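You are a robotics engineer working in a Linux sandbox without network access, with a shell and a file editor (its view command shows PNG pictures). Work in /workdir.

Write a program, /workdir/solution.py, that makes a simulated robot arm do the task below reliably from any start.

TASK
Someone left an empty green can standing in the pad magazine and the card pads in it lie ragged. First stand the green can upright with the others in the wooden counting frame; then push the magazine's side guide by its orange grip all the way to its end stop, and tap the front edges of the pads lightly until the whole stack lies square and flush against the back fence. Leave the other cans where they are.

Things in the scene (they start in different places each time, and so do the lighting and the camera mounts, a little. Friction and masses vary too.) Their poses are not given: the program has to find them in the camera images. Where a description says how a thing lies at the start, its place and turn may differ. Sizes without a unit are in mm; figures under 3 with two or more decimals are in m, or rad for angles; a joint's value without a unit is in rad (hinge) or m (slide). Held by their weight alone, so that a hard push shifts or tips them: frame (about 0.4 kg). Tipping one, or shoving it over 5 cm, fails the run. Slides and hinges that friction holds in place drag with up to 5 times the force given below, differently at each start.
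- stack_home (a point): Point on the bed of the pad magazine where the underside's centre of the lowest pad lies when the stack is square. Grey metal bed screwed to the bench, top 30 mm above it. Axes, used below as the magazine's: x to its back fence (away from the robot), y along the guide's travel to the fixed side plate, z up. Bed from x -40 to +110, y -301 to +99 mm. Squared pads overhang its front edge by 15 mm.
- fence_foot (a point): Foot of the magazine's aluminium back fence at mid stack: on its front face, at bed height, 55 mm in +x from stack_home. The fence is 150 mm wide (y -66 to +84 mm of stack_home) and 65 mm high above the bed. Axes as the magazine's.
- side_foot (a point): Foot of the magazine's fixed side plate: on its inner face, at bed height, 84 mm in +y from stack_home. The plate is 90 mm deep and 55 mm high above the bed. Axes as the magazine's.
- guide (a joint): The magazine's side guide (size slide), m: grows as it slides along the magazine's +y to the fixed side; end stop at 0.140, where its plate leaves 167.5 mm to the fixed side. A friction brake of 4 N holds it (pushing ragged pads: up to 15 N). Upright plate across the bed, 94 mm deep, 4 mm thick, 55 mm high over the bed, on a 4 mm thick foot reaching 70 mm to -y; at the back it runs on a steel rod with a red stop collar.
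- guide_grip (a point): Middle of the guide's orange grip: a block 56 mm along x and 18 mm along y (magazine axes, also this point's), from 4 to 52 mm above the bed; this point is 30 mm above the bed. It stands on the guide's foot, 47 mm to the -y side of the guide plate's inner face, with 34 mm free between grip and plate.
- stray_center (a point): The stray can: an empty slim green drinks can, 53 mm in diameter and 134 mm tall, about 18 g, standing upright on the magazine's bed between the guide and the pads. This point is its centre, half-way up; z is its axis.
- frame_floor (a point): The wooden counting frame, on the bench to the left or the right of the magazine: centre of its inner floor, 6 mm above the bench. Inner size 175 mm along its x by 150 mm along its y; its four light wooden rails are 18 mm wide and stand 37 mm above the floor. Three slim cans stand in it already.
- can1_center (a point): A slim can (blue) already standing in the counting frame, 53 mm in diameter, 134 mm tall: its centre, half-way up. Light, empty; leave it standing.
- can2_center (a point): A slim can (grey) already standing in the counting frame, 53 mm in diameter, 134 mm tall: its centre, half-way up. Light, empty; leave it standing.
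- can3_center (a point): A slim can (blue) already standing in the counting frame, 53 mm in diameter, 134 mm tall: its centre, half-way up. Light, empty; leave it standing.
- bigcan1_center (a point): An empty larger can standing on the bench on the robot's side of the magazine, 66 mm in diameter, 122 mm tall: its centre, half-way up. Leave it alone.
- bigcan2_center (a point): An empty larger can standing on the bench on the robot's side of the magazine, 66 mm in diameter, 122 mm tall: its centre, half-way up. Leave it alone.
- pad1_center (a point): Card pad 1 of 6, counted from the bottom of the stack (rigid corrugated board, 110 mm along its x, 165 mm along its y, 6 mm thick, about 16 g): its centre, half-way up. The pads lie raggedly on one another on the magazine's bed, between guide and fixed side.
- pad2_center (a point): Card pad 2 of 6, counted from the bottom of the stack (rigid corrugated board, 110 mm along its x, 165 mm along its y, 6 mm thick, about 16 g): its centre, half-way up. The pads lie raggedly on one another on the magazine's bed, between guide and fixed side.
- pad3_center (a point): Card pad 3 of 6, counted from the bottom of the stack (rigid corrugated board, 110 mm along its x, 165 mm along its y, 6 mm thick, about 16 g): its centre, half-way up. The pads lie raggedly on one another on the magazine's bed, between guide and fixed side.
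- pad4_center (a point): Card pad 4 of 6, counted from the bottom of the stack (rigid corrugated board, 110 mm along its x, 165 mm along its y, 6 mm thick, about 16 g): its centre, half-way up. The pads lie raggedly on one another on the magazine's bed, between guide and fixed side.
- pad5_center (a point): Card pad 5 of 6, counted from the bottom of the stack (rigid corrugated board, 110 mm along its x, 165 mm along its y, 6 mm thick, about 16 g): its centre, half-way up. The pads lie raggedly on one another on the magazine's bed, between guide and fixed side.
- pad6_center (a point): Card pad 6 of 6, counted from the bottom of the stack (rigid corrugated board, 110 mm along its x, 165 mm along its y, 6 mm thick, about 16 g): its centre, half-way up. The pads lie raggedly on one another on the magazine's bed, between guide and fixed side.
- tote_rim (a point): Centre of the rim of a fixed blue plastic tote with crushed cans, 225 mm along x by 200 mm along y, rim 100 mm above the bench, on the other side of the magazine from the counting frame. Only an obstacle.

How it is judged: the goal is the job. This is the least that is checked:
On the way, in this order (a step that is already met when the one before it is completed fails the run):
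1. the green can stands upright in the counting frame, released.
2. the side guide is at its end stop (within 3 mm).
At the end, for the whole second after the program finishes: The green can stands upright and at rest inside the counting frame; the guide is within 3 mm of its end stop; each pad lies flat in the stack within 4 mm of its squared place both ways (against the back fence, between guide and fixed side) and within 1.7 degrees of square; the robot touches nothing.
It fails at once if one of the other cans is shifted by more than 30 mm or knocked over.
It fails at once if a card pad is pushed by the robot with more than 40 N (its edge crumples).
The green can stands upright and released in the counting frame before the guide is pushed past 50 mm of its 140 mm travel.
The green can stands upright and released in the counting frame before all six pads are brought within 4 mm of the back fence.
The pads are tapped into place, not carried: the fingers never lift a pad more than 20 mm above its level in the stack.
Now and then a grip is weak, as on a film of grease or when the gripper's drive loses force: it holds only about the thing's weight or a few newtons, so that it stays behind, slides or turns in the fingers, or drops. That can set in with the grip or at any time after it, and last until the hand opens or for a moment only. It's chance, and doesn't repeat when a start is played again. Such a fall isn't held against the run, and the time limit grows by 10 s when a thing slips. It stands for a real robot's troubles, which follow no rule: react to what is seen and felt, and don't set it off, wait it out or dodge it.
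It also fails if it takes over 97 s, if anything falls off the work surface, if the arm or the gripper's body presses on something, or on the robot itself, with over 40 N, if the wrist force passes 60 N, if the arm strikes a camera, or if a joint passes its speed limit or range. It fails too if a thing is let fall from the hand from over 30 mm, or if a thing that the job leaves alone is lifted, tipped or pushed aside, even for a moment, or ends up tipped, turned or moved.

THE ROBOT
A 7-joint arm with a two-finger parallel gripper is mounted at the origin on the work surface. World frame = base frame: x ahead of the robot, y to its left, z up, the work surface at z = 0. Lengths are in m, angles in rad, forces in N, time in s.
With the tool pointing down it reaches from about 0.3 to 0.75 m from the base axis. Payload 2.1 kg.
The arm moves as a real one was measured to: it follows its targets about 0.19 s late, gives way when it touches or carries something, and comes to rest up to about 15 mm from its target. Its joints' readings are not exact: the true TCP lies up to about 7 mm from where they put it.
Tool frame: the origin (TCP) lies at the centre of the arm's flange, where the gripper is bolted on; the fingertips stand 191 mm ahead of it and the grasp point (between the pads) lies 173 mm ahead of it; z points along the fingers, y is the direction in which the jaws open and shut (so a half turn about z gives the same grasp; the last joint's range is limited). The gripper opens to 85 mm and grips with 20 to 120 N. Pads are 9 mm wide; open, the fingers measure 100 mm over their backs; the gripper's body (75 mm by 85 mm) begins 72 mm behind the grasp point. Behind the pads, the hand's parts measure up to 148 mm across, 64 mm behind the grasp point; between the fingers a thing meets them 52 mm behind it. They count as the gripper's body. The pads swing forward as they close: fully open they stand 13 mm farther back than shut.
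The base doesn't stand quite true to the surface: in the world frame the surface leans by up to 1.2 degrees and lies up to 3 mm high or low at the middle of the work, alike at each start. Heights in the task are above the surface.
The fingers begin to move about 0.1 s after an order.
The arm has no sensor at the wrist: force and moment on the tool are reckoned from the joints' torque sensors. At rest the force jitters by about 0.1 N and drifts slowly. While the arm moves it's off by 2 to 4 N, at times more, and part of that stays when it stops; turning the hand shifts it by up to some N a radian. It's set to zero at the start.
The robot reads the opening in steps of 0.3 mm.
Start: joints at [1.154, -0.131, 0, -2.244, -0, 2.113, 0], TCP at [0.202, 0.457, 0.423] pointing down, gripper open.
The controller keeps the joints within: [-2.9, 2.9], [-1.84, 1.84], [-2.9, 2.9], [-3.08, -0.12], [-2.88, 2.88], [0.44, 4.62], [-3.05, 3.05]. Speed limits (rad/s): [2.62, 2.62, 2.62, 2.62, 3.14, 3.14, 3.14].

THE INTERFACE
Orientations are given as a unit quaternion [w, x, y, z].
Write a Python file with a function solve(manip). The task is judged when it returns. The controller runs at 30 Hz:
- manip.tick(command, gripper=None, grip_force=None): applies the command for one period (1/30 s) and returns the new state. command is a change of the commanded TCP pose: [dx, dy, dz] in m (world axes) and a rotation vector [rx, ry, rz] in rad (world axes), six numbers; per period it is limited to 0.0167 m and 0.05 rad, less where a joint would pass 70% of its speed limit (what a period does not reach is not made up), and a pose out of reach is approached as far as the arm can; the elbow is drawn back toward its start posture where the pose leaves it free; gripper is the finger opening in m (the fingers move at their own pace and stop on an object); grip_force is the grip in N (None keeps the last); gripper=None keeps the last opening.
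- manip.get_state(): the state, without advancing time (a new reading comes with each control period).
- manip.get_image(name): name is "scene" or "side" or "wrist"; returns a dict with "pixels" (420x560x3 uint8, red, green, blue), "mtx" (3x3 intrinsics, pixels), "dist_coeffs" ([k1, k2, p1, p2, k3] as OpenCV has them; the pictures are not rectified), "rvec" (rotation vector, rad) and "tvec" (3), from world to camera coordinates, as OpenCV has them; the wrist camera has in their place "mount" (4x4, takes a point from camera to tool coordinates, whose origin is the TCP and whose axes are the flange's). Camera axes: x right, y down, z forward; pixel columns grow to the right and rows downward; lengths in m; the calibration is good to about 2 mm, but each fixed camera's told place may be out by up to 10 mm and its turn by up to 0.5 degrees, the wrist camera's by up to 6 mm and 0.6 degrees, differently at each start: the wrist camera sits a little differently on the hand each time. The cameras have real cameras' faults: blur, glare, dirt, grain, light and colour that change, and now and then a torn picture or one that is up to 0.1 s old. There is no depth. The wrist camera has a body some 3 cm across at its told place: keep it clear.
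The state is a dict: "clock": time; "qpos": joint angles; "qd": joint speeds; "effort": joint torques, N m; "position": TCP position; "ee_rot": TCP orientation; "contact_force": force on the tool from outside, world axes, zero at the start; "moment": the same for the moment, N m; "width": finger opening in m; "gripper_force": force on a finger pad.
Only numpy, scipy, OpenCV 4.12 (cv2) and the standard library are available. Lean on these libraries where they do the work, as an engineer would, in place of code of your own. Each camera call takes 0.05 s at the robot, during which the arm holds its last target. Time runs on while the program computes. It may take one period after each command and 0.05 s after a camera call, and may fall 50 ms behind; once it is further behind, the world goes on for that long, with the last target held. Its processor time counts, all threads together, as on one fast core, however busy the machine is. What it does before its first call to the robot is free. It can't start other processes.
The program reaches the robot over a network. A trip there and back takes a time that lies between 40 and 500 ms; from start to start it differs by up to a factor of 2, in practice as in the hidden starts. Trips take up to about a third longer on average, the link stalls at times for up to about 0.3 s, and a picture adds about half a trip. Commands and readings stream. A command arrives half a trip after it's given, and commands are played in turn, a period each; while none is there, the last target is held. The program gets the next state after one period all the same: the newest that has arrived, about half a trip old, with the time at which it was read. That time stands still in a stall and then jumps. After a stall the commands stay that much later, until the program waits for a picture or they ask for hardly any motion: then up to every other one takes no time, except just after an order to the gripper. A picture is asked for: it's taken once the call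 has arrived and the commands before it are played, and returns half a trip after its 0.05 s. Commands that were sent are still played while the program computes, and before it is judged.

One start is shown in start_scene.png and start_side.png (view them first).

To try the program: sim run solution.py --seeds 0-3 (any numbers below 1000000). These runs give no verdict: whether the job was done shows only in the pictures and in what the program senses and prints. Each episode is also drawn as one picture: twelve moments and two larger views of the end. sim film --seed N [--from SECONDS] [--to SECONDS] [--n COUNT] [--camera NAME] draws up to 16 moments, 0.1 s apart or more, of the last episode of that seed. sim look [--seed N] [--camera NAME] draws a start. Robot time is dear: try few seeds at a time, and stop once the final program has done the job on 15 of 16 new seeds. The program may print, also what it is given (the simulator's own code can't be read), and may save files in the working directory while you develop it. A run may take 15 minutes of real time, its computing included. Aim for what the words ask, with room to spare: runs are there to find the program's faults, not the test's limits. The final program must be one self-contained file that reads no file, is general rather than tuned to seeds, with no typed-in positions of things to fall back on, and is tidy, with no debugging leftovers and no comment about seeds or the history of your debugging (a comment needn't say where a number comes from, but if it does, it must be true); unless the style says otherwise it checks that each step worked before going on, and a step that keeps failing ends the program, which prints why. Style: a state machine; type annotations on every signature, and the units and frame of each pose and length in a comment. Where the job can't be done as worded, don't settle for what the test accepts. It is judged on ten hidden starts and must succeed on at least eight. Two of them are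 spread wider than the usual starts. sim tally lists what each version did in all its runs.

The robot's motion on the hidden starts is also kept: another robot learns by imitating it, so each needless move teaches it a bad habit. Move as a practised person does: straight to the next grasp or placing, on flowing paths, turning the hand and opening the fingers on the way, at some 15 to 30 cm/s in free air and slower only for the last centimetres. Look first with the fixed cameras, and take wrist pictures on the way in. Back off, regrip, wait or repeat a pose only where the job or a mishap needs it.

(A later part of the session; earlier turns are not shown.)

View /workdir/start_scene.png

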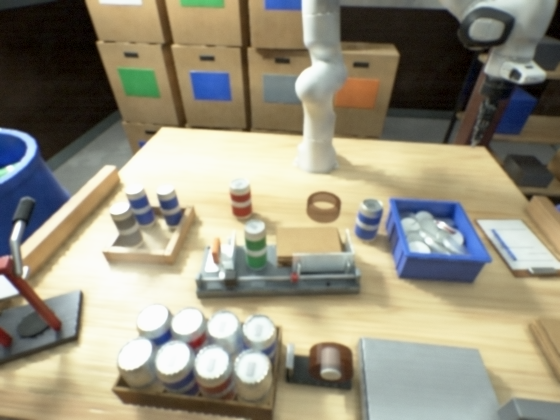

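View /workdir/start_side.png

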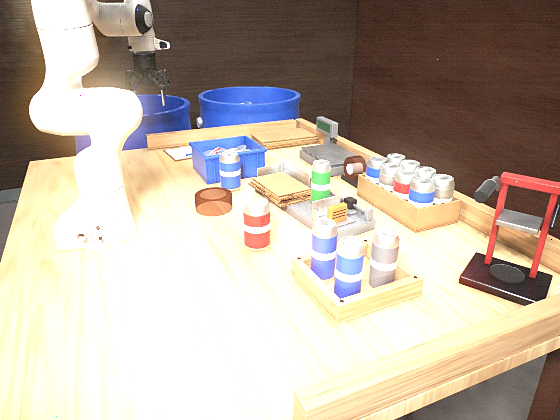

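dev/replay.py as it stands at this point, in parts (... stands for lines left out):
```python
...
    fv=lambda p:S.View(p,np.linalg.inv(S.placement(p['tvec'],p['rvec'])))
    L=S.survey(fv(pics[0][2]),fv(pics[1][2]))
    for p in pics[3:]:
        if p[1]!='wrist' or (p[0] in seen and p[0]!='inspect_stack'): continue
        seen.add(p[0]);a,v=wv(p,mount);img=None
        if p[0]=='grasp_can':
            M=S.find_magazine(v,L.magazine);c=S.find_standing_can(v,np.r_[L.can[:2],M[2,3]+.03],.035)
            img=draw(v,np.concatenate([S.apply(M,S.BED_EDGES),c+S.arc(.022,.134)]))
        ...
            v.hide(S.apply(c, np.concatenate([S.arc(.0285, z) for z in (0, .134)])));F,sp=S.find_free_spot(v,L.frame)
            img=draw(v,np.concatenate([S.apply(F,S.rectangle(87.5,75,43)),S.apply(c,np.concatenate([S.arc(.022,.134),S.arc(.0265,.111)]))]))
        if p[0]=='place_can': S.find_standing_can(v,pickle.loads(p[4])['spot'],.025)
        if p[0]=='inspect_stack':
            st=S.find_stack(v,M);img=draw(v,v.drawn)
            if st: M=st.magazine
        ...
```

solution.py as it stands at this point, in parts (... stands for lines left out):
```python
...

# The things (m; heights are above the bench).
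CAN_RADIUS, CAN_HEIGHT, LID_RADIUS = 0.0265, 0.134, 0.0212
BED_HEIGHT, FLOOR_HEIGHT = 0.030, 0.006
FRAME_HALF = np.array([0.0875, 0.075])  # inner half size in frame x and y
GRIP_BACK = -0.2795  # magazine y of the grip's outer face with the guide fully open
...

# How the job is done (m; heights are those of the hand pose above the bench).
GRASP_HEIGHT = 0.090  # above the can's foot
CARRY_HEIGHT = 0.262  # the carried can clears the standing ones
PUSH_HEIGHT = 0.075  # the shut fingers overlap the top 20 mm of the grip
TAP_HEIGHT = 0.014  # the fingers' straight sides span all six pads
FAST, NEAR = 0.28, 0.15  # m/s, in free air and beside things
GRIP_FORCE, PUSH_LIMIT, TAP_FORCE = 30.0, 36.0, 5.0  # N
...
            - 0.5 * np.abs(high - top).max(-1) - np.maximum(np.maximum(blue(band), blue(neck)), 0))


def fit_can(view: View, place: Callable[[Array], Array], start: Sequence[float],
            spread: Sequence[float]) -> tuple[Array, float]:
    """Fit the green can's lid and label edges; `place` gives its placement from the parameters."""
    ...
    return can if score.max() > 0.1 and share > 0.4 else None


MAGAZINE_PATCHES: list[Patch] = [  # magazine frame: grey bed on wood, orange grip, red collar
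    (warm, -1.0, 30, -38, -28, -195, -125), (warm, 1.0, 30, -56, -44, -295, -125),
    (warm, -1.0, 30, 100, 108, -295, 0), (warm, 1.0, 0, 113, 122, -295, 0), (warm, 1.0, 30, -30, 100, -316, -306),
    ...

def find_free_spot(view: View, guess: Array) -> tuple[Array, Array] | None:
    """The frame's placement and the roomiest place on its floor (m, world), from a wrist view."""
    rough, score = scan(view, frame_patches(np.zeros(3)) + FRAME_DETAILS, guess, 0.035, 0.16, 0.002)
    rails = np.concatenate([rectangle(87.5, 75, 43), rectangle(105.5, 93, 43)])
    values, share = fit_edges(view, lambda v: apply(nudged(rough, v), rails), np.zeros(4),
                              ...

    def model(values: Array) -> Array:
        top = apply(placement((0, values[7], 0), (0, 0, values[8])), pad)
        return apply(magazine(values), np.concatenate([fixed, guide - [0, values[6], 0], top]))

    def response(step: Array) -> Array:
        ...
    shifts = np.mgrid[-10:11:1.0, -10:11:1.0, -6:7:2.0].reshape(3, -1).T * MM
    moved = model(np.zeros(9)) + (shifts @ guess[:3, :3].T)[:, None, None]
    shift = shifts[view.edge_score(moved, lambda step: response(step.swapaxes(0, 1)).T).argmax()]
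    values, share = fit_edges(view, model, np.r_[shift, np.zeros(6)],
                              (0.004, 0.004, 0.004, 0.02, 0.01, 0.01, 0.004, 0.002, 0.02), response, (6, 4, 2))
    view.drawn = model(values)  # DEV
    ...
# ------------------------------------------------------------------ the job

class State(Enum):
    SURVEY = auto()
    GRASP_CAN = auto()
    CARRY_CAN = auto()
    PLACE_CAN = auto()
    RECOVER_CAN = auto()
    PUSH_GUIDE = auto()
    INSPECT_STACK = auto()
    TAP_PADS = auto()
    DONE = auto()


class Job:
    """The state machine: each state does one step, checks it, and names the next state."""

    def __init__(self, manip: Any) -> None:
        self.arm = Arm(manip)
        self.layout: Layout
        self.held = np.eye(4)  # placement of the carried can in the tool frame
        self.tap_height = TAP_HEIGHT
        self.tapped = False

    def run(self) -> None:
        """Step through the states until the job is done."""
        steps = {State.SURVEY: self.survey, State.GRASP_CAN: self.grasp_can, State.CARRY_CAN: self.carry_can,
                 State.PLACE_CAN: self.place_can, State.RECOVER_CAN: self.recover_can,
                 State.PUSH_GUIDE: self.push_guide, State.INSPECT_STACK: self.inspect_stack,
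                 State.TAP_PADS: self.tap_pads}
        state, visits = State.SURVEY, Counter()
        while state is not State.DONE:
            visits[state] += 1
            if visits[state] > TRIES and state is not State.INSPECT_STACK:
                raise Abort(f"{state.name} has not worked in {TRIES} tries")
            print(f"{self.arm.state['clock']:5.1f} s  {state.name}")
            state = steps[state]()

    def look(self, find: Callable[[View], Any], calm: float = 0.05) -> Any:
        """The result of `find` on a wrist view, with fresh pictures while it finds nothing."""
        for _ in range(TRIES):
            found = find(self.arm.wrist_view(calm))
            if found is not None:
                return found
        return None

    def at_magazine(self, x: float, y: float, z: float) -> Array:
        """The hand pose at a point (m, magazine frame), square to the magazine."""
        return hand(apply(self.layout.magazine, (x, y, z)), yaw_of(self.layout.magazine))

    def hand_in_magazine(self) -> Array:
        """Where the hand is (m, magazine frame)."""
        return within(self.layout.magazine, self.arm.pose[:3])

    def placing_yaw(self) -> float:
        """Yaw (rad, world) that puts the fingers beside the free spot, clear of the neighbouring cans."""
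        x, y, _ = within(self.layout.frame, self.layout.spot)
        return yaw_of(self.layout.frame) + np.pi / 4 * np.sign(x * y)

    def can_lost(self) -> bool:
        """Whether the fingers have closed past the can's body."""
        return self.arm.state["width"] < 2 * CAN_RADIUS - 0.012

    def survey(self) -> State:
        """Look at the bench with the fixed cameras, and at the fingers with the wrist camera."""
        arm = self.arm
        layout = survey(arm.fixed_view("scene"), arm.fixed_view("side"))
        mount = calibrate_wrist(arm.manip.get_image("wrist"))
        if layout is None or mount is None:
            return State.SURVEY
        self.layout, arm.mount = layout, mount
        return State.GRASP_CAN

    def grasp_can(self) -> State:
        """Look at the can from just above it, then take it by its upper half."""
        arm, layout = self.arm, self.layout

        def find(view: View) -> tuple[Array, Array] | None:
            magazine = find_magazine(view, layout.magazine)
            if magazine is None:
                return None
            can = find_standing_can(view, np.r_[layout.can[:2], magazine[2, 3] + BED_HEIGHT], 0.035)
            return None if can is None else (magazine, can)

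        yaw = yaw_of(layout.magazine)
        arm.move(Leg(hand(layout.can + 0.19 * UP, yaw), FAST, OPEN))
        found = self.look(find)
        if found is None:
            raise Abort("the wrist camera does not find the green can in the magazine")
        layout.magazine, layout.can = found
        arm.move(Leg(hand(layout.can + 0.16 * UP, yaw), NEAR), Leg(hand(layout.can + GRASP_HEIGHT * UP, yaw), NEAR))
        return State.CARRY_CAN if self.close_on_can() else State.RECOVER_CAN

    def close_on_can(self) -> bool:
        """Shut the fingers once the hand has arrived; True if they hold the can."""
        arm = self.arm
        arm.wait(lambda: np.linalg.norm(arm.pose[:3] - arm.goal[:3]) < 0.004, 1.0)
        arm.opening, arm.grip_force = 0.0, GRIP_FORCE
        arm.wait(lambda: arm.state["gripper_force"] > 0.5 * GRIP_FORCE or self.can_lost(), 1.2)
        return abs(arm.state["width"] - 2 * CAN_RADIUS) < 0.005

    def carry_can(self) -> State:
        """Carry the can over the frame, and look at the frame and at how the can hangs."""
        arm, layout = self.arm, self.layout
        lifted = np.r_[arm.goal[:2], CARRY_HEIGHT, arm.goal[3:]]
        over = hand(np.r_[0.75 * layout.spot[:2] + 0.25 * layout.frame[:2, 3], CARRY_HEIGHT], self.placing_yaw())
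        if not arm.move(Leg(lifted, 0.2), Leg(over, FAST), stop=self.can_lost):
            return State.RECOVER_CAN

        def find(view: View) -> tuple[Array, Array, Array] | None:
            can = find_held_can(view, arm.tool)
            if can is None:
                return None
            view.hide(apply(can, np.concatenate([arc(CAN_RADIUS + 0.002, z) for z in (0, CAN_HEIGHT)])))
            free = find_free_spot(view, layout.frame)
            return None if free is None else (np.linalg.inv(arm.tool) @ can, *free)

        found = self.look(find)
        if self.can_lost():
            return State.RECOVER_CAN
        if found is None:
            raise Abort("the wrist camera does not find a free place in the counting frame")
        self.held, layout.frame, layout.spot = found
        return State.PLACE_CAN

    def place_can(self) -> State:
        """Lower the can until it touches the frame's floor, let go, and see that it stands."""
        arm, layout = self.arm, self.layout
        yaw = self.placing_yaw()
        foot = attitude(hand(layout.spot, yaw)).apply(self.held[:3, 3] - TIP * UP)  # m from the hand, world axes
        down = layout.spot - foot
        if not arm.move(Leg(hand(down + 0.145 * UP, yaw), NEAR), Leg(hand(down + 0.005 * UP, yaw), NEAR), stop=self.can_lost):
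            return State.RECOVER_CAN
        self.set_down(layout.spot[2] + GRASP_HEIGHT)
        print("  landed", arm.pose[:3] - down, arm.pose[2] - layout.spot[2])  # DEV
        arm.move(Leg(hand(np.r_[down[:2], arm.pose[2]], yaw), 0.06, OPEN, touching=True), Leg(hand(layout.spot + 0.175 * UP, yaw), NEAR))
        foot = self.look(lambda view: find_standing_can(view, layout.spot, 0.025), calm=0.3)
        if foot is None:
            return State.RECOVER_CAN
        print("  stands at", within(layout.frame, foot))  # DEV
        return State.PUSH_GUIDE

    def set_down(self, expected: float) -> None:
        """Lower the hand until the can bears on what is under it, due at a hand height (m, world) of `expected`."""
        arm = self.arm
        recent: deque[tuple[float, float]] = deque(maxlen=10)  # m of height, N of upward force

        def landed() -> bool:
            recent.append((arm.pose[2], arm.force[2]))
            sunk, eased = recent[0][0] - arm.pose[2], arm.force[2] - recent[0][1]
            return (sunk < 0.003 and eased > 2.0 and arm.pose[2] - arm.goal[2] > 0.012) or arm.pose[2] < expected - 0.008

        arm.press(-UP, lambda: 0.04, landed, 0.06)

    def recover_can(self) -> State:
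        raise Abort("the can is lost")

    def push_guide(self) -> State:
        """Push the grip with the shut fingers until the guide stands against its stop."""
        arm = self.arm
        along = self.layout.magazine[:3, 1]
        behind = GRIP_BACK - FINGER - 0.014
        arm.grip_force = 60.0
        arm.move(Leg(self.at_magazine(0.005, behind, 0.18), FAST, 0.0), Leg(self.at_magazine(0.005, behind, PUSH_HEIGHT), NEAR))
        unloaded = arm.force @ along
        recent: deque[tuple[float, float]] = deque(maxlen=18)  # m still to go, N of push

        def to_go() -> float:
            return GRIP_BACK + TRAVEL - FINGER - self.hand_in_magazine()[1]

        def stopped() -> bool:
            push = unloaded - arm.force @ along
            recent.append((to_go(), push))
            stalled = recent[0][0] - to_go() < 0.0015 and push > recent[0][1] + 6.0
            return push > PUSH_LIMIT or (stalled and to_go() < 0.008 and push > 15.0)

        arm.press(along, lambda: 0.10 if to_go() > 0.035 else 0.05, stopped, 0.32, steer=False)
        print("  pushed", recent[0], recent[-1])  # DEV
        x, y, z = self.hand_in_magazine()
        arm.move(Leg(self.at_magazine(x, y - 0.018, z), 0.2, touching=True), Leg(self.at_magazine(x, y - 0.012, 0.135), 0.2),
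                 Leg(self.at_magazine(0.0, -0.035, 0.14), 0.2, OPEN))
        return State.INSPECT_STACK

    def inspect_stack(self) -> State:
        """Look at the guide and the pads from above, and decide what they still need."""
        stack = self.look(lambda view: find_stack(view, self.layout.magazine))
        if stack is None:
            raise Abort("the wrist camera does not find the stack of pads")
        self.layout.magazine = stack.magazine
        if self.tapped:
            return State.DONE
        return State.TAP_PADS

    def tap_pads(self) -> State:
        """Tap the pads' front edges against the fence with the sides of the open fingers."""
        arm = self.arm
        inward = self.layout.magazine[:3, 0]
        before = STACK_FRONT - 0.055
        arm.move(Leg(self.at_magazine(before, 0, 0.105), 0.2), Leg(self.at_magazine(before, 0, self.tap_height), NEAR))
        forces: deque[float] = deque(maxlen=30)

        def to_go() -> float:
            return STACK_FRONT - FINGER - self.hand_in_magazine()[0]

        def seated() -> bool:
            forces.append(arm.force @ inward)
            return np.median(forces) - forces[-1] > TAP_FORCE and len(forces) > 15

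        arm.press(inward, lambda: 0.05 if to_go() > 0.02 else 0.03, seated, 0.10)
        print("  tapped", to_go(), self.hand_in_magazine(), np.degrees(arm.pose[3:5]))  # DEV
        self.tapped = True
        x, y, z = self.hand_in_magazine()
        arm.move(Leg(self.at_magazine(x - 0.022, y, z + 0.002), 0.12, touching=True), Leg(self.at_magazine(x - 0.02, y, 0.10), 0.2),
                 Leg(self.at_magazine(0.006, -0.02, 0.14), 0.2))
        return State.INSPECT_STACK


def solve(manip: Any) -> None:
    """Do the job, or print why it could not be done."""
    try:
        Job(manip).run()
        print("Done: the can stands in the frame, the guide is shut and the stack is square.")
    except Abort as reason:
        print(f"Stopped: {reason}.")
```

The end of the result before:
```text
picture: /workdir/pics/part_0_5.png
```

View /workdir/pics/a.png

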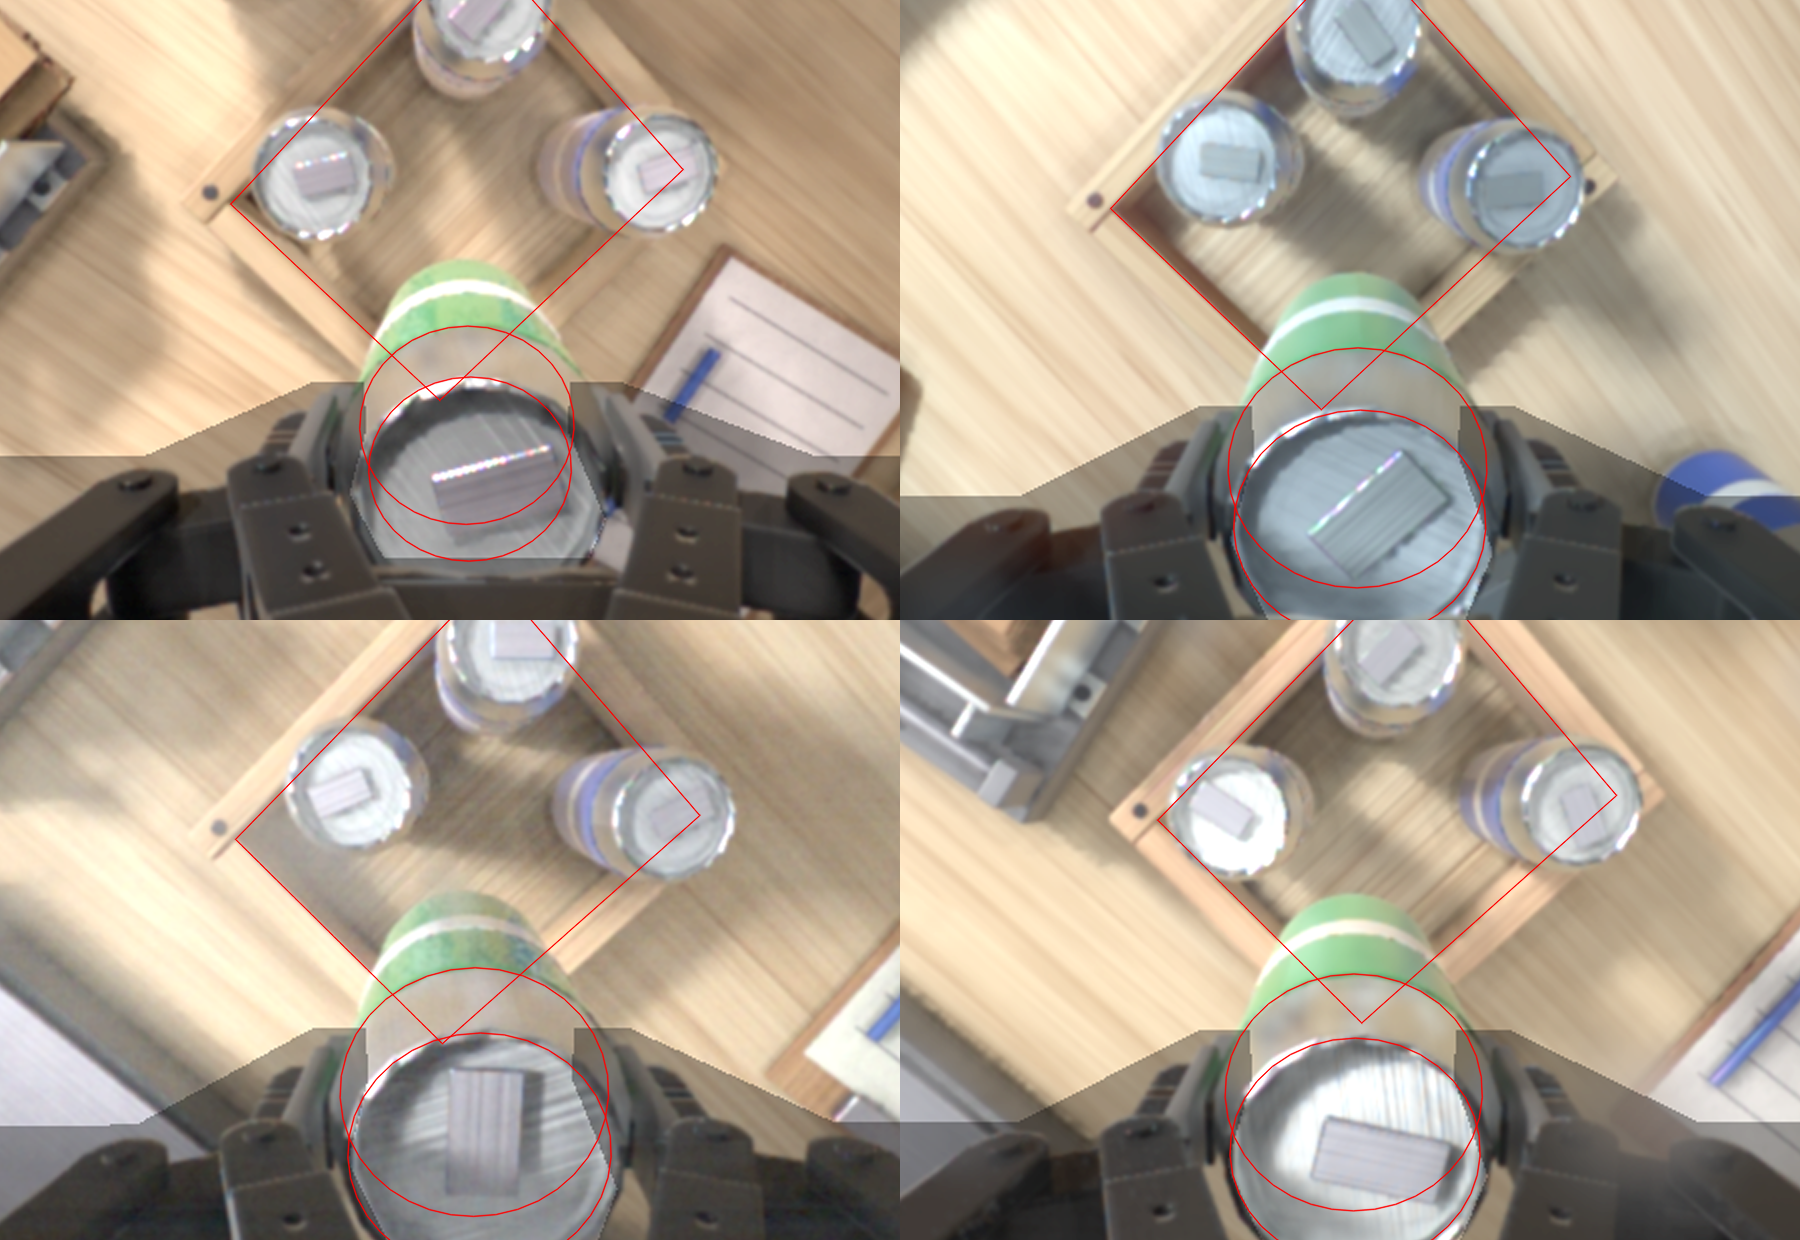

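```bash
cd /workdir; python3 - <<'E'
s=open('solution.py').read()
def rep(a,b):
    global s
    assert s.count(a)>=1,a
    s=s.replace(a,b)
def between(a,b,new):
    global s
    i=s.index(a);j=s.index(b,i);s=s[:i]+new+s[j:]
between("def fit_can(","MAGAZINE_PATCHES: list",'''def can_placements(points: Array, height: float, axes: Array, eye: Array) -> Array:
    """Placements of cans whose axes (world) pass through points (m) at `height` (m, can frame), x towards `eye`."""
    side = unit(np.cross(axes, eye - points))
    places = np.zeros((len(side), 4, 4))
    places[:, :3, 0], places[:, :3, 1], places[:, :3, 2] = np.cross(side, axes), side, axes
    places[:, :3, 3], places[:, 3, 3] = points - height * axes, 1
    return places


def label_edges(half: float) -> Array:
    """The green label's borders (m, can frame) within `half` (rad) of +x, all with the green on the same hand."""
    return np.concatenate([arc(CAN_RADIUS, z, 0, half, 10)[:, ::way] for z, way in zip(LABEL, (-1, 1, -1, 1))])


def label_score(view: View, places: Array, pieces: Array) -> Array:
    """How well the green label shows on each of several can placements."""
    placed = np.einsum("nij,pkj->npki", places[:, :3, :3], pieces, optimize=True) + places[:, None, None, :3, 3]
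    return 4 * view.edge_score(placed, green) + 0.5 * green_can_score(view, places[:, :3, 3], places[:, :3, 2])


def find_standing_can(view: View, guess: Array, reach: float) -> Array | None:
    """The green can's foot (m, world) in a wrist view, if it stands within `reach` (m) of a guess, on its level."""
    feet = grid(guess, reach, reach, 0.002).reshape(-1, 3)
    lids = view.edge_score(feet[:, None, None] + arc(LID_RADIUS, CAN_HEIGHT, count=24), contrast)
    best = (green_can_score(view, feet) + 2 * lids).argmax()
    shift, share = fit_edges(view, lambda v: feet[best] + np.r_[v, 0] + arc(LID_RADIUS, CAN_HEIGHT), (0, 0),
                             (0.003, 0.003), contrast, (3, 2))
    print("  standing", lids[best], green_can_score(view, feet)[best], share, shift)  # DEV
    return feet[best] + np.r_[shift, 0] if share > 0.35 and lids[best] > 0.11 else None


def find_held_can(view: View, tool: Array) -> Array | None:
    """The placement of the can between the fingers of a hand at `tool` (world); it may have slid or swung."""
    x, slide, swing = np.mgrid[-9:10:1.5, -6:37:3, -260:261:20].reshape(3, -1) * MM  # m, m, rad in the tool frame
    axes = np.c_[np.sin(swing), np.zeros_like(x), -np.cos(swing)]
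    points = np.c_[x, np.zeros_like(x), np.full_like(x, TIP)] - slide[:, None] * axes
    places = can_placements(apply(tool, points), GRASP_HEIGHT, axes @ tool[:3, :3].T, view.camera[:3, 3])
    score = label_score(view, places, label_edges(1.0)) - 0.5 * np.abs(swing) - 3 * np.abs(slide)
    print("  held", score.max(), x[score.argmax()], slide[score.argmax()], swing[score.argmax()])  # DEV
    return places[score.argmax()] if score.max() > 0.15 else None


def spot_loose_can(scene: View, side: View) -> Array | None:
    """Roughly where the green can's label is (m, world) within the arm's reach, however the can lies."""
    points = np.concatenate([grid((0.45, 0, z), 0.35, 0.75, 0.008) for z in (0.03, 0.055, 0.08, 0.105)])
    score = -2.0 * (np.abs(np.hypot(points[..., 0], points[..., 1]) - 0.53) > 0.25) - 0.3 * points[..., 2]
    for view, weight in ((scene, 1.0), (side, 0.4)):
        greens = cv2.GaussianBlur(np.clip(green(view.colours) - 0.06, 0, 0.2), (0, 0), 7)
        score += weight * cv2.remap(greens, view.project(points).astype(np.float32), None, cv2.INTER_LINEAR) / 0.1
    print("  loose", score.max(), points.reshape(-1, 3)[score.argmax()])  # DEV
    return points.reshape(-1, 3)[score.argmax()] if score.max() > 0.08 else None


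def find_fallen_can(view: View) -> Array | None:
    """The placement of the green can in a wrist view, if it lies or leans."""
    label = (green(view.colours) > 0.15) & (view.clear > 0)
    if label.sum() < 400:
        return None
    eye, middle = view.camera[:3, 3], (LABEL[0] + LABEL[3]) / 2
    ray = view.camera[:3, :3] @ np.linalg.solve(view.mtx, np.r_[np.argwhere(label).mean(0)[::-1], 1])
    outline = edges([(0, -26.5, 15), (0, -26.5, 57)], [(0, -26.5, 78), (0, -26.5, 109)], spacing=5)
    pieces = np.concatenate([label_edges(1.1), outline, (outline * [1, -1, 1])[:, ::-1]])

    def places(trials: Array) -> Array:  # x, y (m) beside the ray, height (m), heading and rise of the axis (rad)
        x, y, z, heading, rise = np.atleast_2d(trials).T
        axes = np.c_[np.cos(heading) * np.cos(rise), np.sin(heading) * np.cos(rise), np.sin(rise)]
        return can_placements(eye + np.outer((z - eye[2]) / ray[2], ray) + np.c_[x, y, 0 * z], middle, axes, eye)

    random = np.random.default_rng(0)
    trials = random.uniform((-0.012, -0.012, 0.02, -np.pi, -0.6), (0.012, 0.012, 0.11, np.pi, 1.2), (3000, 5))
    for spread in (1.0, 0.6, 0.35, 0.2):  # keep the best guesses and try again round them
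        kept = trials[np.argsort(-label_score(view, places(trials), pieces))[:40]]
        trials = np.repeat(kept, 30, 0) + spread * random.normal(0, (0.004, 0.004, 0.012, 0.1, 0.15), (1200, 5))
    values, share = fit_edges(view, lambda v: apply(places(v)[0], pieces), kept[0], (0.01, 0.01, 0.02, 0.2, 0.2), green, (4, 2))
    print("  fallen", label.sum(), kept[0], values, share)  # DEV
    view.drawn = apply(places(values)[0], pieces)  # DEV
    return places(values)[0] if share > 0.5 and values[4] < 1.25 else None


''')
rep("BED_HEIGHT, FLOOR_HEIGHT = 0.030, 0.006","LABEL = (0.013, 0.059, 0.076, 0.111)  # can z of the label's lower border, its white band and its upper border\nBED_HEIGHT, FLOOR_HEIGHT, STACK_HEIGHT = 0.030, 0.006, 0.066")
rep("CARRY_HEIGHT = 0.262","CARRY_HEIGHT = 0.268")
rep("TAP_HEIGHT = 0.014","TAP_HEIGHT = 0.012")
rep("guess, 0.035, 0.16, 0.002)","guess, 0.032, 0.12, 0.002)")
rep("guide - [0, values[6], 0]","guide - [0, max(values[6], 0), 0]")
rep("np.r_[shift, np.zeros(6)]","np.r_[shift, 0, 0, 0, MM, 0, 0]")
rep("    SURVEY = auto()\n","    SURVEY = auto()\n    APPROACH_CAN = auto()\n")
rep("    RECOVER_CAN = auto()\n","    RECOVER_CAN = auto()\n    RIGHT_CAN = auto()\n")
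between("class Job:","def solve(",'''class Job:
    """The state machine: each state does one step, checks it, and names the next state."""

    def __init__(self, manip: Any) -> None:
        self.arm = Arm(manip)
        self.layout: Layout
        self.berth = np.zeros(3)  # m, world: the clear place on the bed where the can stood
        self.hang = np.zeros(3)  # m, tool frame: the carried can's foot from the fingertips
        self.fallen = np.eye(4)  # placement of the can after a fall
        self.tap_height = TAP_HEIGHT  # m, magazine frame
        self.tapped_home = False  # the last tap felt the whole stack against the fence

    def run(self) -> None:
        """Step through the states until the job is done."""
        steps = {State.SURVEY: self.survey, State.APPROACH_CAN: self.approach_can, State.GRASP_CAN: self.grasp_can,
                 State.CARRY_CAN: self.carry_can, State.PLACE_CAN: self.place_can,
                 State.RECOVER_CAN: self.recover_can, State.RIGHT_CAN: self.right_can,
                 State.PUSH_GUIDE: self.push_guide, State.INSPECT_STACK: self.inspect_stack,
                 State.TAP_PADS: self.tap_pads}
        state, visits = State.SURVEY, Counter()
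        while state is not State.DONE:
            visits[state] += 1
            if visits[state] > TRIES and state is not State.INSPECT_STACK:
                raise Abort(f"{state.name} has not worked in {TRIES} tries")
            print(f"{self.arm.state['clock']:5.1f} s  {state.name}")
            state = steps[state]()

    def look(self, find: Callable[[View], Any], calm: float = 0.07) -> Any:
        """The result of `find` on a wrist view, with fresh pictures while it finds nothing."""
        for _ in range(TRIES):
            found = find(self.arm.wrist_view(calm))
            if found is not None:
                return found
        return None

    def at_magazine(self, x: float, y: float, z: float) -> Array:
        """The hand pose at a point (m, magazine frame), square to the magazine."""
        return hand(apply(self.layout.magazine, (x, y, z)), yaw_of(self.layout.magazine))

    def hand_in_magazine(self) -> Array:
        """Where the hand is (m, magazine frame)."""
        return within(self.layout.magazine, self.arm.pose[:3])

    def placing_yaw(self) -> float:
        """Yaw (rad, world) that puts the fingers beside the free spot, clear of the neighbouring cans."""
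        x, y, _ = within(self.layout.frame, self.layout.spot)
        return yaw_of(self.layout.frame) + np.pi / 4 * np.sign(x * y)

    def in_frame(self, point: Array) -> bool:
        """Whether a point (m, world) lies between the frame's rails."""
        return bool((np.abs(within(self.layout.frame, point)[:2]) < FRAME_HALF).all())

    def can_lost(self) -> bool:
        """Whether the fingers have closed past the can's body."""
        return self.arm.state["width"] < 2 * CAN_RADIUS - 0.008

    def close_on_can(self) -> bool:
        """Shut the fingers once the hand has arrived; True if they hold the can firmly."""
        arm = self.arm

        def firm() -> bool:
            return arm.state["gripper_force"] > 0.5 * GRIP_FORCE

        arm.wait(lambda: np.linalg.norm(arm.pose[:3] - arm.goal[:3]) < 0.005, 1.0)
        arm.opening, arm.grip_force = 0.0, GRIP_FORCE
        arm.wait(lambda: firm() or self.can_lost(), 1.2)
        return firm() and abs(arm.state["width"] - 2 * CAN_RADIUS) < 0.005

    def set_down(self, due: float) -> None:
        """Lower the hand until the can bears on what is under it, which is due at a hand height (m, world)."""
        arm = self.arm
        recent: deque[tuple[float, float]] = deque(maxlen=10)  # m of height, N of upward force

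        def landed() -> bool:
            recent.append((arm.pose[2], arm.force[2]))
            stalled = recent[0][0] - arm.pose[2] < 0.003 and len(recent) == recent.maxlen
            if arm.pose[2] > due + 0.007:  # only a can that has slid in the fingers lands this early
                return stalled and arm.pose[2] - arm.goal[2] > 0.03
            return (stalled and arm.force[2] > recent[0][1] + 2.5) or arm.pose[2] < due - 0.008

        arm.press(-UP, lambda: 0.04, landed, 0.07)

    def survey(self) -> State:
        """Look at the bench with the fixed cameras, and at the fingers with the wrist camera."""
        arm = self.arm
        layout = survey(arm.fixed_view("scene"), arm.fixed_view("side"))
        mount = calibrate_wrist(arm.manip.get_image("wrist"))
        if layout is None or mount is None:
            return State.SURVEY
        self.layout, arm.mount = layout, mount
        return State.APPROACH_CAN

    def approach_can(self) -> State:
        """Go over the can on the magazine's bed, and measure both from there."""
        layout = self.layout

        def find(view: View) -> tuple[Array, Array] | None:
            magazine = find_magazine(view, layout.magazine)
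            if magazine is None:
                return None
            can = find_standing_can(view, np.r_[layout.can[:2], magazine[2, 3] + BED_HEIGHT], 0.035)
            return None if can is None else (magazine, can)

        self.arm.move(Leg(hand(layout.can + 0.19 * UP, yaw_of(layout.magazine)), FAST, OPEN))
        found = self.look(find)
        if found is None:
            return State.RECOVER_CAN if self.berth.any() else State.APPROACH_CAN
        layout.magazine, layout.can = found
        self.berth = layout.can
        return State.GRASP_CAN

    def grasp_can(self) -> State:
        """Come down round the standing can and take it by its upper half."""
        arm, can = self.arm, self.layout.can
        yaw = arm.goal[5]
        over = hand(np.r_[can[:2], min(arm.goal[2], can[2] + 0.16)], yaw)
        arm.move(Leg(over, NEAR, OPEN), Leg(hand(can + GRASP_HEIGHT * UP, yaw), NEAR))
        if self.close_on_can():
            return State.CARRY_CAN
        return State.RECOVER_CAN if self.can_lost() else State.GRASP_CAN

    def carry_can(self) -> State:
        """Carry the can over the frame, and look at the frame and at how the can hangs."""
        arm, layout = self.arm, self.layout
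        lifted = np.r_[arm.goal[:2], CARRY_HEIGHT, arm.goal[3:]]
        over = hand(np.r_[0.75 * layout.spot[:2] + 0.25 * layout.frame[:2, 3], CARRY_HEIGHT], self.placing_yaw())
        if not arm.move(Leg(lifted, 0.2), Leg(over, FAST), stop=self.can_lost):
            return State.RECOVER_CAN

        def find(view: View) -> tuple[Array, Array] | None:
            can = find_held_can(view, arm.tool)
            if can is None:  # the label is lost in glare, but the fingers still feel the can
                can = arm.tool @ placement((TIP + GRASP_HEIGHT) * UP, (np.pi, 0, 0))
            self.hang = within(arm.tool, can[:3, 3]) - TIP * UP
            view.hide(apply(can, np.concatenate([arc(CAN_RADIUS + 0.002, z) for z in (0, CAN_HEIGHT)])))
            return find_free_spot(view, layout.frame)

        found = self.look(find)
        if self.can_lost():
            return State.RECOVER_CAN
        if found is None:
            raise Abort("the wrist camera does not find a free place in the counting frame")
        layout.frame, layout.spot = found
        return State.PLACE_CAN

    def place_can(self) -> State:
        """Lower the can until it touches the frame's floor, let go, and see that it stands."""
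        arm, layout = self.arm, self.layout
        yaw = self.placing_yaw()
        down = layout.spot - attitude(hand(layout.spot, yaw)).apply(self.hang)
        due = layout.spot[2] + GRASP_HEIGHT
        over, near = np.r_[down[:2], CARRY_HEIGHT - 0.02], np.r_[down[:2], max(down[2], due) + 0.003]
        if not arm.move(Leg(hand(over, yaw), NEAR), Leg(hand(near, yaw), NEAR), stop=self.can_lost):
            return State.RECOVER_CAN
        self.set_down(due)
        print("  landed", arm.pose[:3] - down, arm.pose[2] - due, arm.pose[2] - arm.goal[2])  # DEV
        arm.move(Leg(hand(np.r_[down[:2], arm.pose[2]], yaw), 0.08, OPEN, touching=True),
                 Leg(hand(layout.spot + 0.175 * UP, yaw), NEAR))
        foot = self.look(lambda view: find_standing_can(view, layout.spot, 0.02), calm=0.3)
        print("  stands at", None if foot is None else within(layout.frame, foot))  # DEV
        return State.PUSH_GUIDE if foot is not None and self.in_frame(foot) else State.RECOVER_CAN

    def recover_can(self) -> State:
        """The can is not where it should be: find it again, standing or fallen."""
        arm, layout = self.arm, self.layout
        arm.move(Leg(np.r_[arm.goal[:2], max(arm.goal[2], 0.23), arm.goal[3:]], NEAR, OPEN))
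        seen = None
        for _ in range(8):  # until it has stopped rolling
            before, seen = seen, spot_loose_can(arm.fixed_view("scene"), arm.fixed_view("side"))
            if before is not None and seen is not None and np.linalg.norm((seen - before)[:2]) < 0.01:
                break
        if seen is None:
            raise Abort("the green can is lost from sight or out of reach")
        arm.move(Leg(hand(np.r_[seen[:2], 0.23], yaw_of(layout.magazine)), FAST))

        def find(view: View) -> Array | None:
            fallen = find_fallen_can(view)
            if fallen is not None:
                return fallen
            x, y, _ = within(layout.magazine, seen)
            on_bed = abs(x - 0.035) < 0.075 and abs(y + 0.101) < 0.2
            level = FLOOR_HEIGHT if self.in_frame(seen) else 0.0 if not on_bed else STACK_HEIGHT if y > -0.1 else BED_HEIGHT
            foot = find_standing_can(view, np.r_[seen[:2], layout.magazine[2, 3] + level], 0.04)
            return None if foot is None else placement(foot)

        can = self.look(find)
        if can is None:
            return State.RECOVER_CAN
        if can[2, 2] < 0.99:
            self.fallen = can
            return State.RIGHT_CAN
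        layout.can = can[:3, 3]
        return State.PUSH_GUIDE if self.in_frame(layout.can) else State.GRASP_CAN

    def right_can(self) -> State:
        """Take the fallen can with the hand aslant, and stand it on the bed where it can be grasped from above."""
        arm, axis = self.arm, self.fallen[:3, 2]
        point = apply(self.fallen, GRASP_HEIGHT * UP)
        lean = np.arccos(axis[2])  # rad from upright
        slant = min(lean, np.radians(60))  # between the fingers and the can
        yaw = nearest_angle(np.arctan2(-axis[1], -axis[0]), np.arctan2(point[1], point[0]))
        grasp = hand(point, yaw, slant - lean)
        back = np.r_[attitude(grasp).apply(-UP), 0, 0, 0]
        unloaded = arm.force[2]
        arrived = arm.move(Leg(grasp + 0.15 * back, 0.2), Leg(grasp - 0.005 * back, 0.1), stop=lambda: arm.force[2] > unloaded + 15)
        if not (arrived and self.close_on_can()):
            arm.move(Leg(grasp + 0.15 * back, NEAR, OPEN))
            return State.RECOVER_CAN

        sideways = yaw_of(self.layout.magazine) + np.pi / 2 * np.sign(yaw - yaw_of(self.layout.magazine))
        stand = hand(self.berth + GRASP_HEIGHT * UP, sideways, slant)
        back = np.r_[attitude(stand).apply(-UP), 0, 0, 0]
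        stand -= 0.005 * back
        if not arm.move(Leg(np.r_[point[:2], CARRY_HEIGHT, grasp[3:]], 0.2), Leg(np.r_[stand[:2], CARRY_HEIGHT, stand[3:]], 0.2),
                        Leg(stand + np.r_[0.008 * UP, 0, 0, 0], NEAR), stop=self.can_lost):
            return State.RECOVER_CAN
        self.set_down(stand[2])
        stand[2] = arm.pose[2]
        arm.move(Leg(stand, 0.04, OPEN, touching=True), Leg(stand + 0.07 * back, 0.1), Leg(stand + 0.07 * back + np.r_[0.07 * UP, 0, 0, 0], NEAR))
        self.layout.can = self.berth
        return State.APPROACH_CAN

    def push_guide(self) -> State:
        """Push the grip with the shut fingers until the guide stands against its stop."""
        arm = self.arm
        along = self.layout.magazine[:3, 1]
        behind = GRIP_BACK - FINGER - 0.014 + self.guide_seen
        arm.grip_force = 60.0
        arm.move(Leg(self.at_magazine(0.0, behind, 0.18), FAST, 0.0), Leg(self.at_magazine(0.0, behind, PUSH_HEIGHT), NEAR))
        unloaded = arm.force @ along
        recent: deque[tuple[float, float]] = deque(maxlen=18)  # m still to go, N of push

        def to_go() -> float:
            return GRIP_BACK + TRAVEL - FINGER - self.hand_in_magazine()[1]

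        def stopped() -> bool:
            push = unloaded - arm.force @ along
            recent.append((to_go(), push))
            stalled = recent[0][0] - to_go() < 0.0015 and push > recent[0][1] + 6.0
            return push > PUSH_LIMIT or (stalled and to_go() < 0.008 and push > 15.0 and not self.guide_seen)

        arm.press(along, lambda: 0.10 if to_go() > 0.035 else 0.05, stopped, 0.32, steer=False)
        print("  pushed", np.array(recent[0]), np.array(recent[-1]))  # DEV
        x, y, z = self.hand_in_magazine()
        arm.move(Leg(self.at_magazine(x, y - 0.018, z), 0.2, touching=True), Leg(self.at_magazine(x, y - 0.012, 0.135), 0.2),
                 Leg(self.at_magazine(0.0, -0.04, 0.14), 0.2, OPEN))
        self.tapped_home = False
        self.pushed_last = True
        return State.INSPECT_STACK

    def inspect_stack(self) -> State:
        """Look at the guide and the pads from above, and decide what they still need."""
        stack = self.look(lambda view: find_stack(view, self.layout.magazine))
        if stack is None:
            raise Abort("the wrist camera does not find the stack of pads")
        self.layout.magazine = stack.magazine
        if stack.guide_short > 0.002 and not self.pushed_last:  # the tap has freed any pad that jammed it
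            self.guide_seen = TRAVEL - stack.guide_short
            return State.PUSH_GUIDE
        return State.DONE if self.tapped_home and stack.overhang < 0.0035 else State.TAP_PADS

    def tap_pads(self) -> State:
        """Tap the pads' front edges against the fence with the sides of the open fingers."""
        arm = self.arm
        inward = self.layout.magazine[:3, 0]
        before = STACK_FRONT - 0.052
        arm.move(Leg(self.at_magazine(before, 0, 0.105), 0.2), Leg(self.at_magazine(before, 0, self.tap_height), NEAR))
        forces: deque[float] = deque(maxlen=30)

        def to_go() -> float:
            return STACK_FRONT - FINGER - self.hand_in_magazine()[0]

        def seated() -> bool:
            forces.append(arm.force @ inward)
            return len(forces) > 15 and np.median(forces) - forces[-1] > (TAP_FORCE if to_go() < 0.007 else 2.5 * TAP_FORCE)

        arm.press(inward, lambda: 0.05 if to_go() > 0.02 else 0.03, seated, 0.11)
        print("  tapped", to_go(), self.hand_in_magazine(), np.degrees(arm.pose[3:5]))  # DEV
        x, y, z = self.hand_in_magazine()
        spanned = TAP_SPAN[0] < z < TAP_SPAN[1]
        self.tapped_home, self.pushed_last = spanned and to_go() < 0.007, False
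        self.tap_height += 0.002 if spanned else np.mean(TAP_SPAN) - z
        arm.move(Leg(self.at_magazine(x - 0.022, y, z + 0.002), 0.12, touching=True), Leg(self.at_magazine(x - 0.02, y, 0.10), 0.2),
                 Leg(self.at_magazine(0.006, -0.02, 0.14), 0.2))
        return State.INSPECT_STACK


''')
rep("        self.tapped_home = False  # the last","        self.guide_seen = 0.0  # m of travel at which the guide was seen to have stuck\n        self.pushed_last = False  # the guide was pushed since the last tap\n        self.tapped_home = False  # the last")
rep("TAP_HEIGHT = 0.012  # the fingers' straight sides span all six pads","TAP_SPAN = (0.0085, 0.0185)  # between these the fingers' straight sides span all six pads\nTAP_HEIGHT = 0.012")
open('solution.py','w').write(s)
s=open('dev/replay.py').read()
s=s.replace("if p[0]=='grasp_can':","if p[0] in('grasp_can','approach_can'):")
s=s.replace("        if p[0]=='inspect_stack':","        if p[0]=='recover_can':\n            S.find_fallen_can(v);img=draw(v,getattr(v,'drawn',S.arc(.001,0)))\n        if p[0]=='inspect_stack':")
s=s.replace("p[0]!='inspect_stack'","p[0] not in('inspect_stack','recover_can')")
open('dev/replay.py','w').write(s)
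E
python3 dev/replay.py carry r00 | grep -E "held|standing|stack|data"
```

View /workdir/pics/a.png

```text
data/r000_17291.pkl
  standing 0.25717852 0.16552019 0.8055555555555556 [-0.0011 -0.0001]
  held 0.5669307146072388 -0.003 -0.003 0.0
  standing 0.2446814 0.16615081 0.5 [0.0001 0.0004]
  stack 1.0 [-0.005 -0.001 -0.002] [-0.0043 -0.0011 -0.0026 -0.0023  0.0013 -0.0031 -0.      0.0002 -0.008 ] [np.float64(-0.065), np.float64(-0.0675)]
  stack 0.9876543209876543 [0.    0.001 0.   ] [ 0.0007  0.0006 -0.0002 -0.0006  0.0016 -0.006   0.0001 -0.      0.0094] [np.float64(-0.0565), np.float64(-0.056)]
data/r001_16467.pkl
  standing 0.19494247 0.52893853 0.8333333333333334 [-0.0017  0.0004]
  held 0.6276915173530578 0.003 0.009000000000000001 0.0
  standing 0.29179218 0.031176805 0.8333333333333334 [-0.0004 -0.0009]
data/r002_18216.pkl
  standing 0.2264256 0.44140267 0.7777777777777778 [-0.0014  0.0002]
  held 0.8286174006462097 0.0 0.006 0.0
  standing 0.26503783 0.28070092 0.6388888888888888 [-0.0001 -0.0006]
  stack 0.95 [-0.004  0.    -0.004] [-0.0053 -0.0008 -0.0022  0.0113 -0.0005 -0.0004 -0.      0.0005 -0.0168] [np.float64(-0.081), np.float64(-0.078)]
  stack 0.9629629629629629 [0.001 0.001 0.   ] [ 0.0003  0.0005  0.0007  0.0002 -0.0012 -0.0109  0.      0.0002 -0.0066] [np.float64(-0.058), np.float64(-0.057)]
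data/r003_14561.pkl
  standing 0.19137824 0.43041897 0.8333333333333334 [-0.0012 -0.0001]
  held 0.6065389547348022 0.0 -0.003 0.0
  standing 0.25549963 0.0919044 0.7777777777777778 [-0.0008 -0.0002]
  stack 0.967948717948718 [-0.004 -0.001 -0.002] [-0.0034 -0.0015 -0.0019  0.0139  0.0065 -0.003   0.0001  0.0008 -0.011 ] [np.float64(-0.0845), np.float64(-0.0755)]
  stack 0.9725274725274725 [0.    0.001 0.   ] [-0.      0.0004  0.0008 -0.0017  0.0044 -0.0062 -0.      0.0006  0.0141] [np.float64(-0.0575), np.float64(-0.0575)]
data/r004_18121.pkl
  standing 0.19683917 0.52418375 0.8055555555555556 [-0.0013 -0.0008]
  held 0.741974247932434 0.003 0.012 0.0
  standing 0.23354168 0.10192895 0.6388888888888888 [-0.0003 -0.0003]
  stack 0.9022988505747126 [-0.002  0.    -0.004] [-0.0008 -0.     -0.0052 -0.0058 -0.0007 -0.003  -0.      0.0008 -0.0133] [np.float64(-0.082), np.float64(-0.079)]
  stack 0.9257142857142857 [0.    0.001 0.   ] [-0.0001  0.0006 -0.0002  0.0022  0.0005 -0.0058  0.      0.0009  0.0001] [np.float64(-0.0575), np.float64(-0.0565)]
data/r005_15311.pkl
  standing 0.219316 0.18183613 0.7777777777777778 [-0.0005 -0.0006]
  held 0.662035578250885 0.0 0.003 -0.02
  standing 0.2578057 0.10276222 0.6666666666666666 [-0.0004 -0.0008]
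  stack 0.9197860962566845 [-0.003  0.    -0.002] [-0.0037 -0.0002 -0.002   0.01    0.004  -0.0017  0.      0.0008 -0.0074] [np.float64(-0.0685), np.float64(-0.0675)]
  stack 0.9666666666666667 [-0.001  0.001  0.   ] [-0.0001  0.0008 -0.0004 -0.0016  0.0077 -0.009  -0.      0.0009  0.0111] [np.float64(-0.056), np.float64(-0.0565)]
data/r006_16518.pkl
  standing 0.19904001 0.13368559 0.8055555555555556 [-0.0001  0.0001]
  held 0.4790170693397522 -0.0015 0.0 -0.02
  standing 0.24955817 0.021538258 0.7222222222222222 [0.001  0.0005]
  stack 0.8977272727272727 [-0.005  0.    -0.002] [-0.005   0.0002 -0.0019  0.0077  0.001  -0.0007 -0.      0.0007 -0.0143] [np.float64(-0.082), np.float64(-0.08)]
  stack 0.9771428571428571 [0.    0.001 0.   ] [ 0.0002  0.0003  0.0001  0.0016  0.0039 -0.0067  0.      0.0012  0.0035] [np.float64(-0.056), np.float64(-0.056)]
data/r007_18510.pkl
  standing 0.25955722 0.45011497 0.7777777777777778 [-0.0004 -0.0007]
  held 0.735446873664856 0.0 0.003 0.0
  standing 0.22869694 0.1279769 0.6944444444444444 [-0.0006  0.0001]
  stack 0.9488636363636364 [-0.004  0.    -0.002] [-0.0033 -0.0001 -0.0022 -0.0031  0.0007 -0.0097 -0.      0.0006 -0.0023] [np.float64(-0.0845), np.float64(-0.084)]
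  stack 0.9829545454545454 [0. 0. 0.] [ 0.0001  0.0003 -0.0001  0.0031  0.0025 -0.0054  0.      0.0005  0.0063] [np.float64(-0.056), np.float64(-0.0565)]
```

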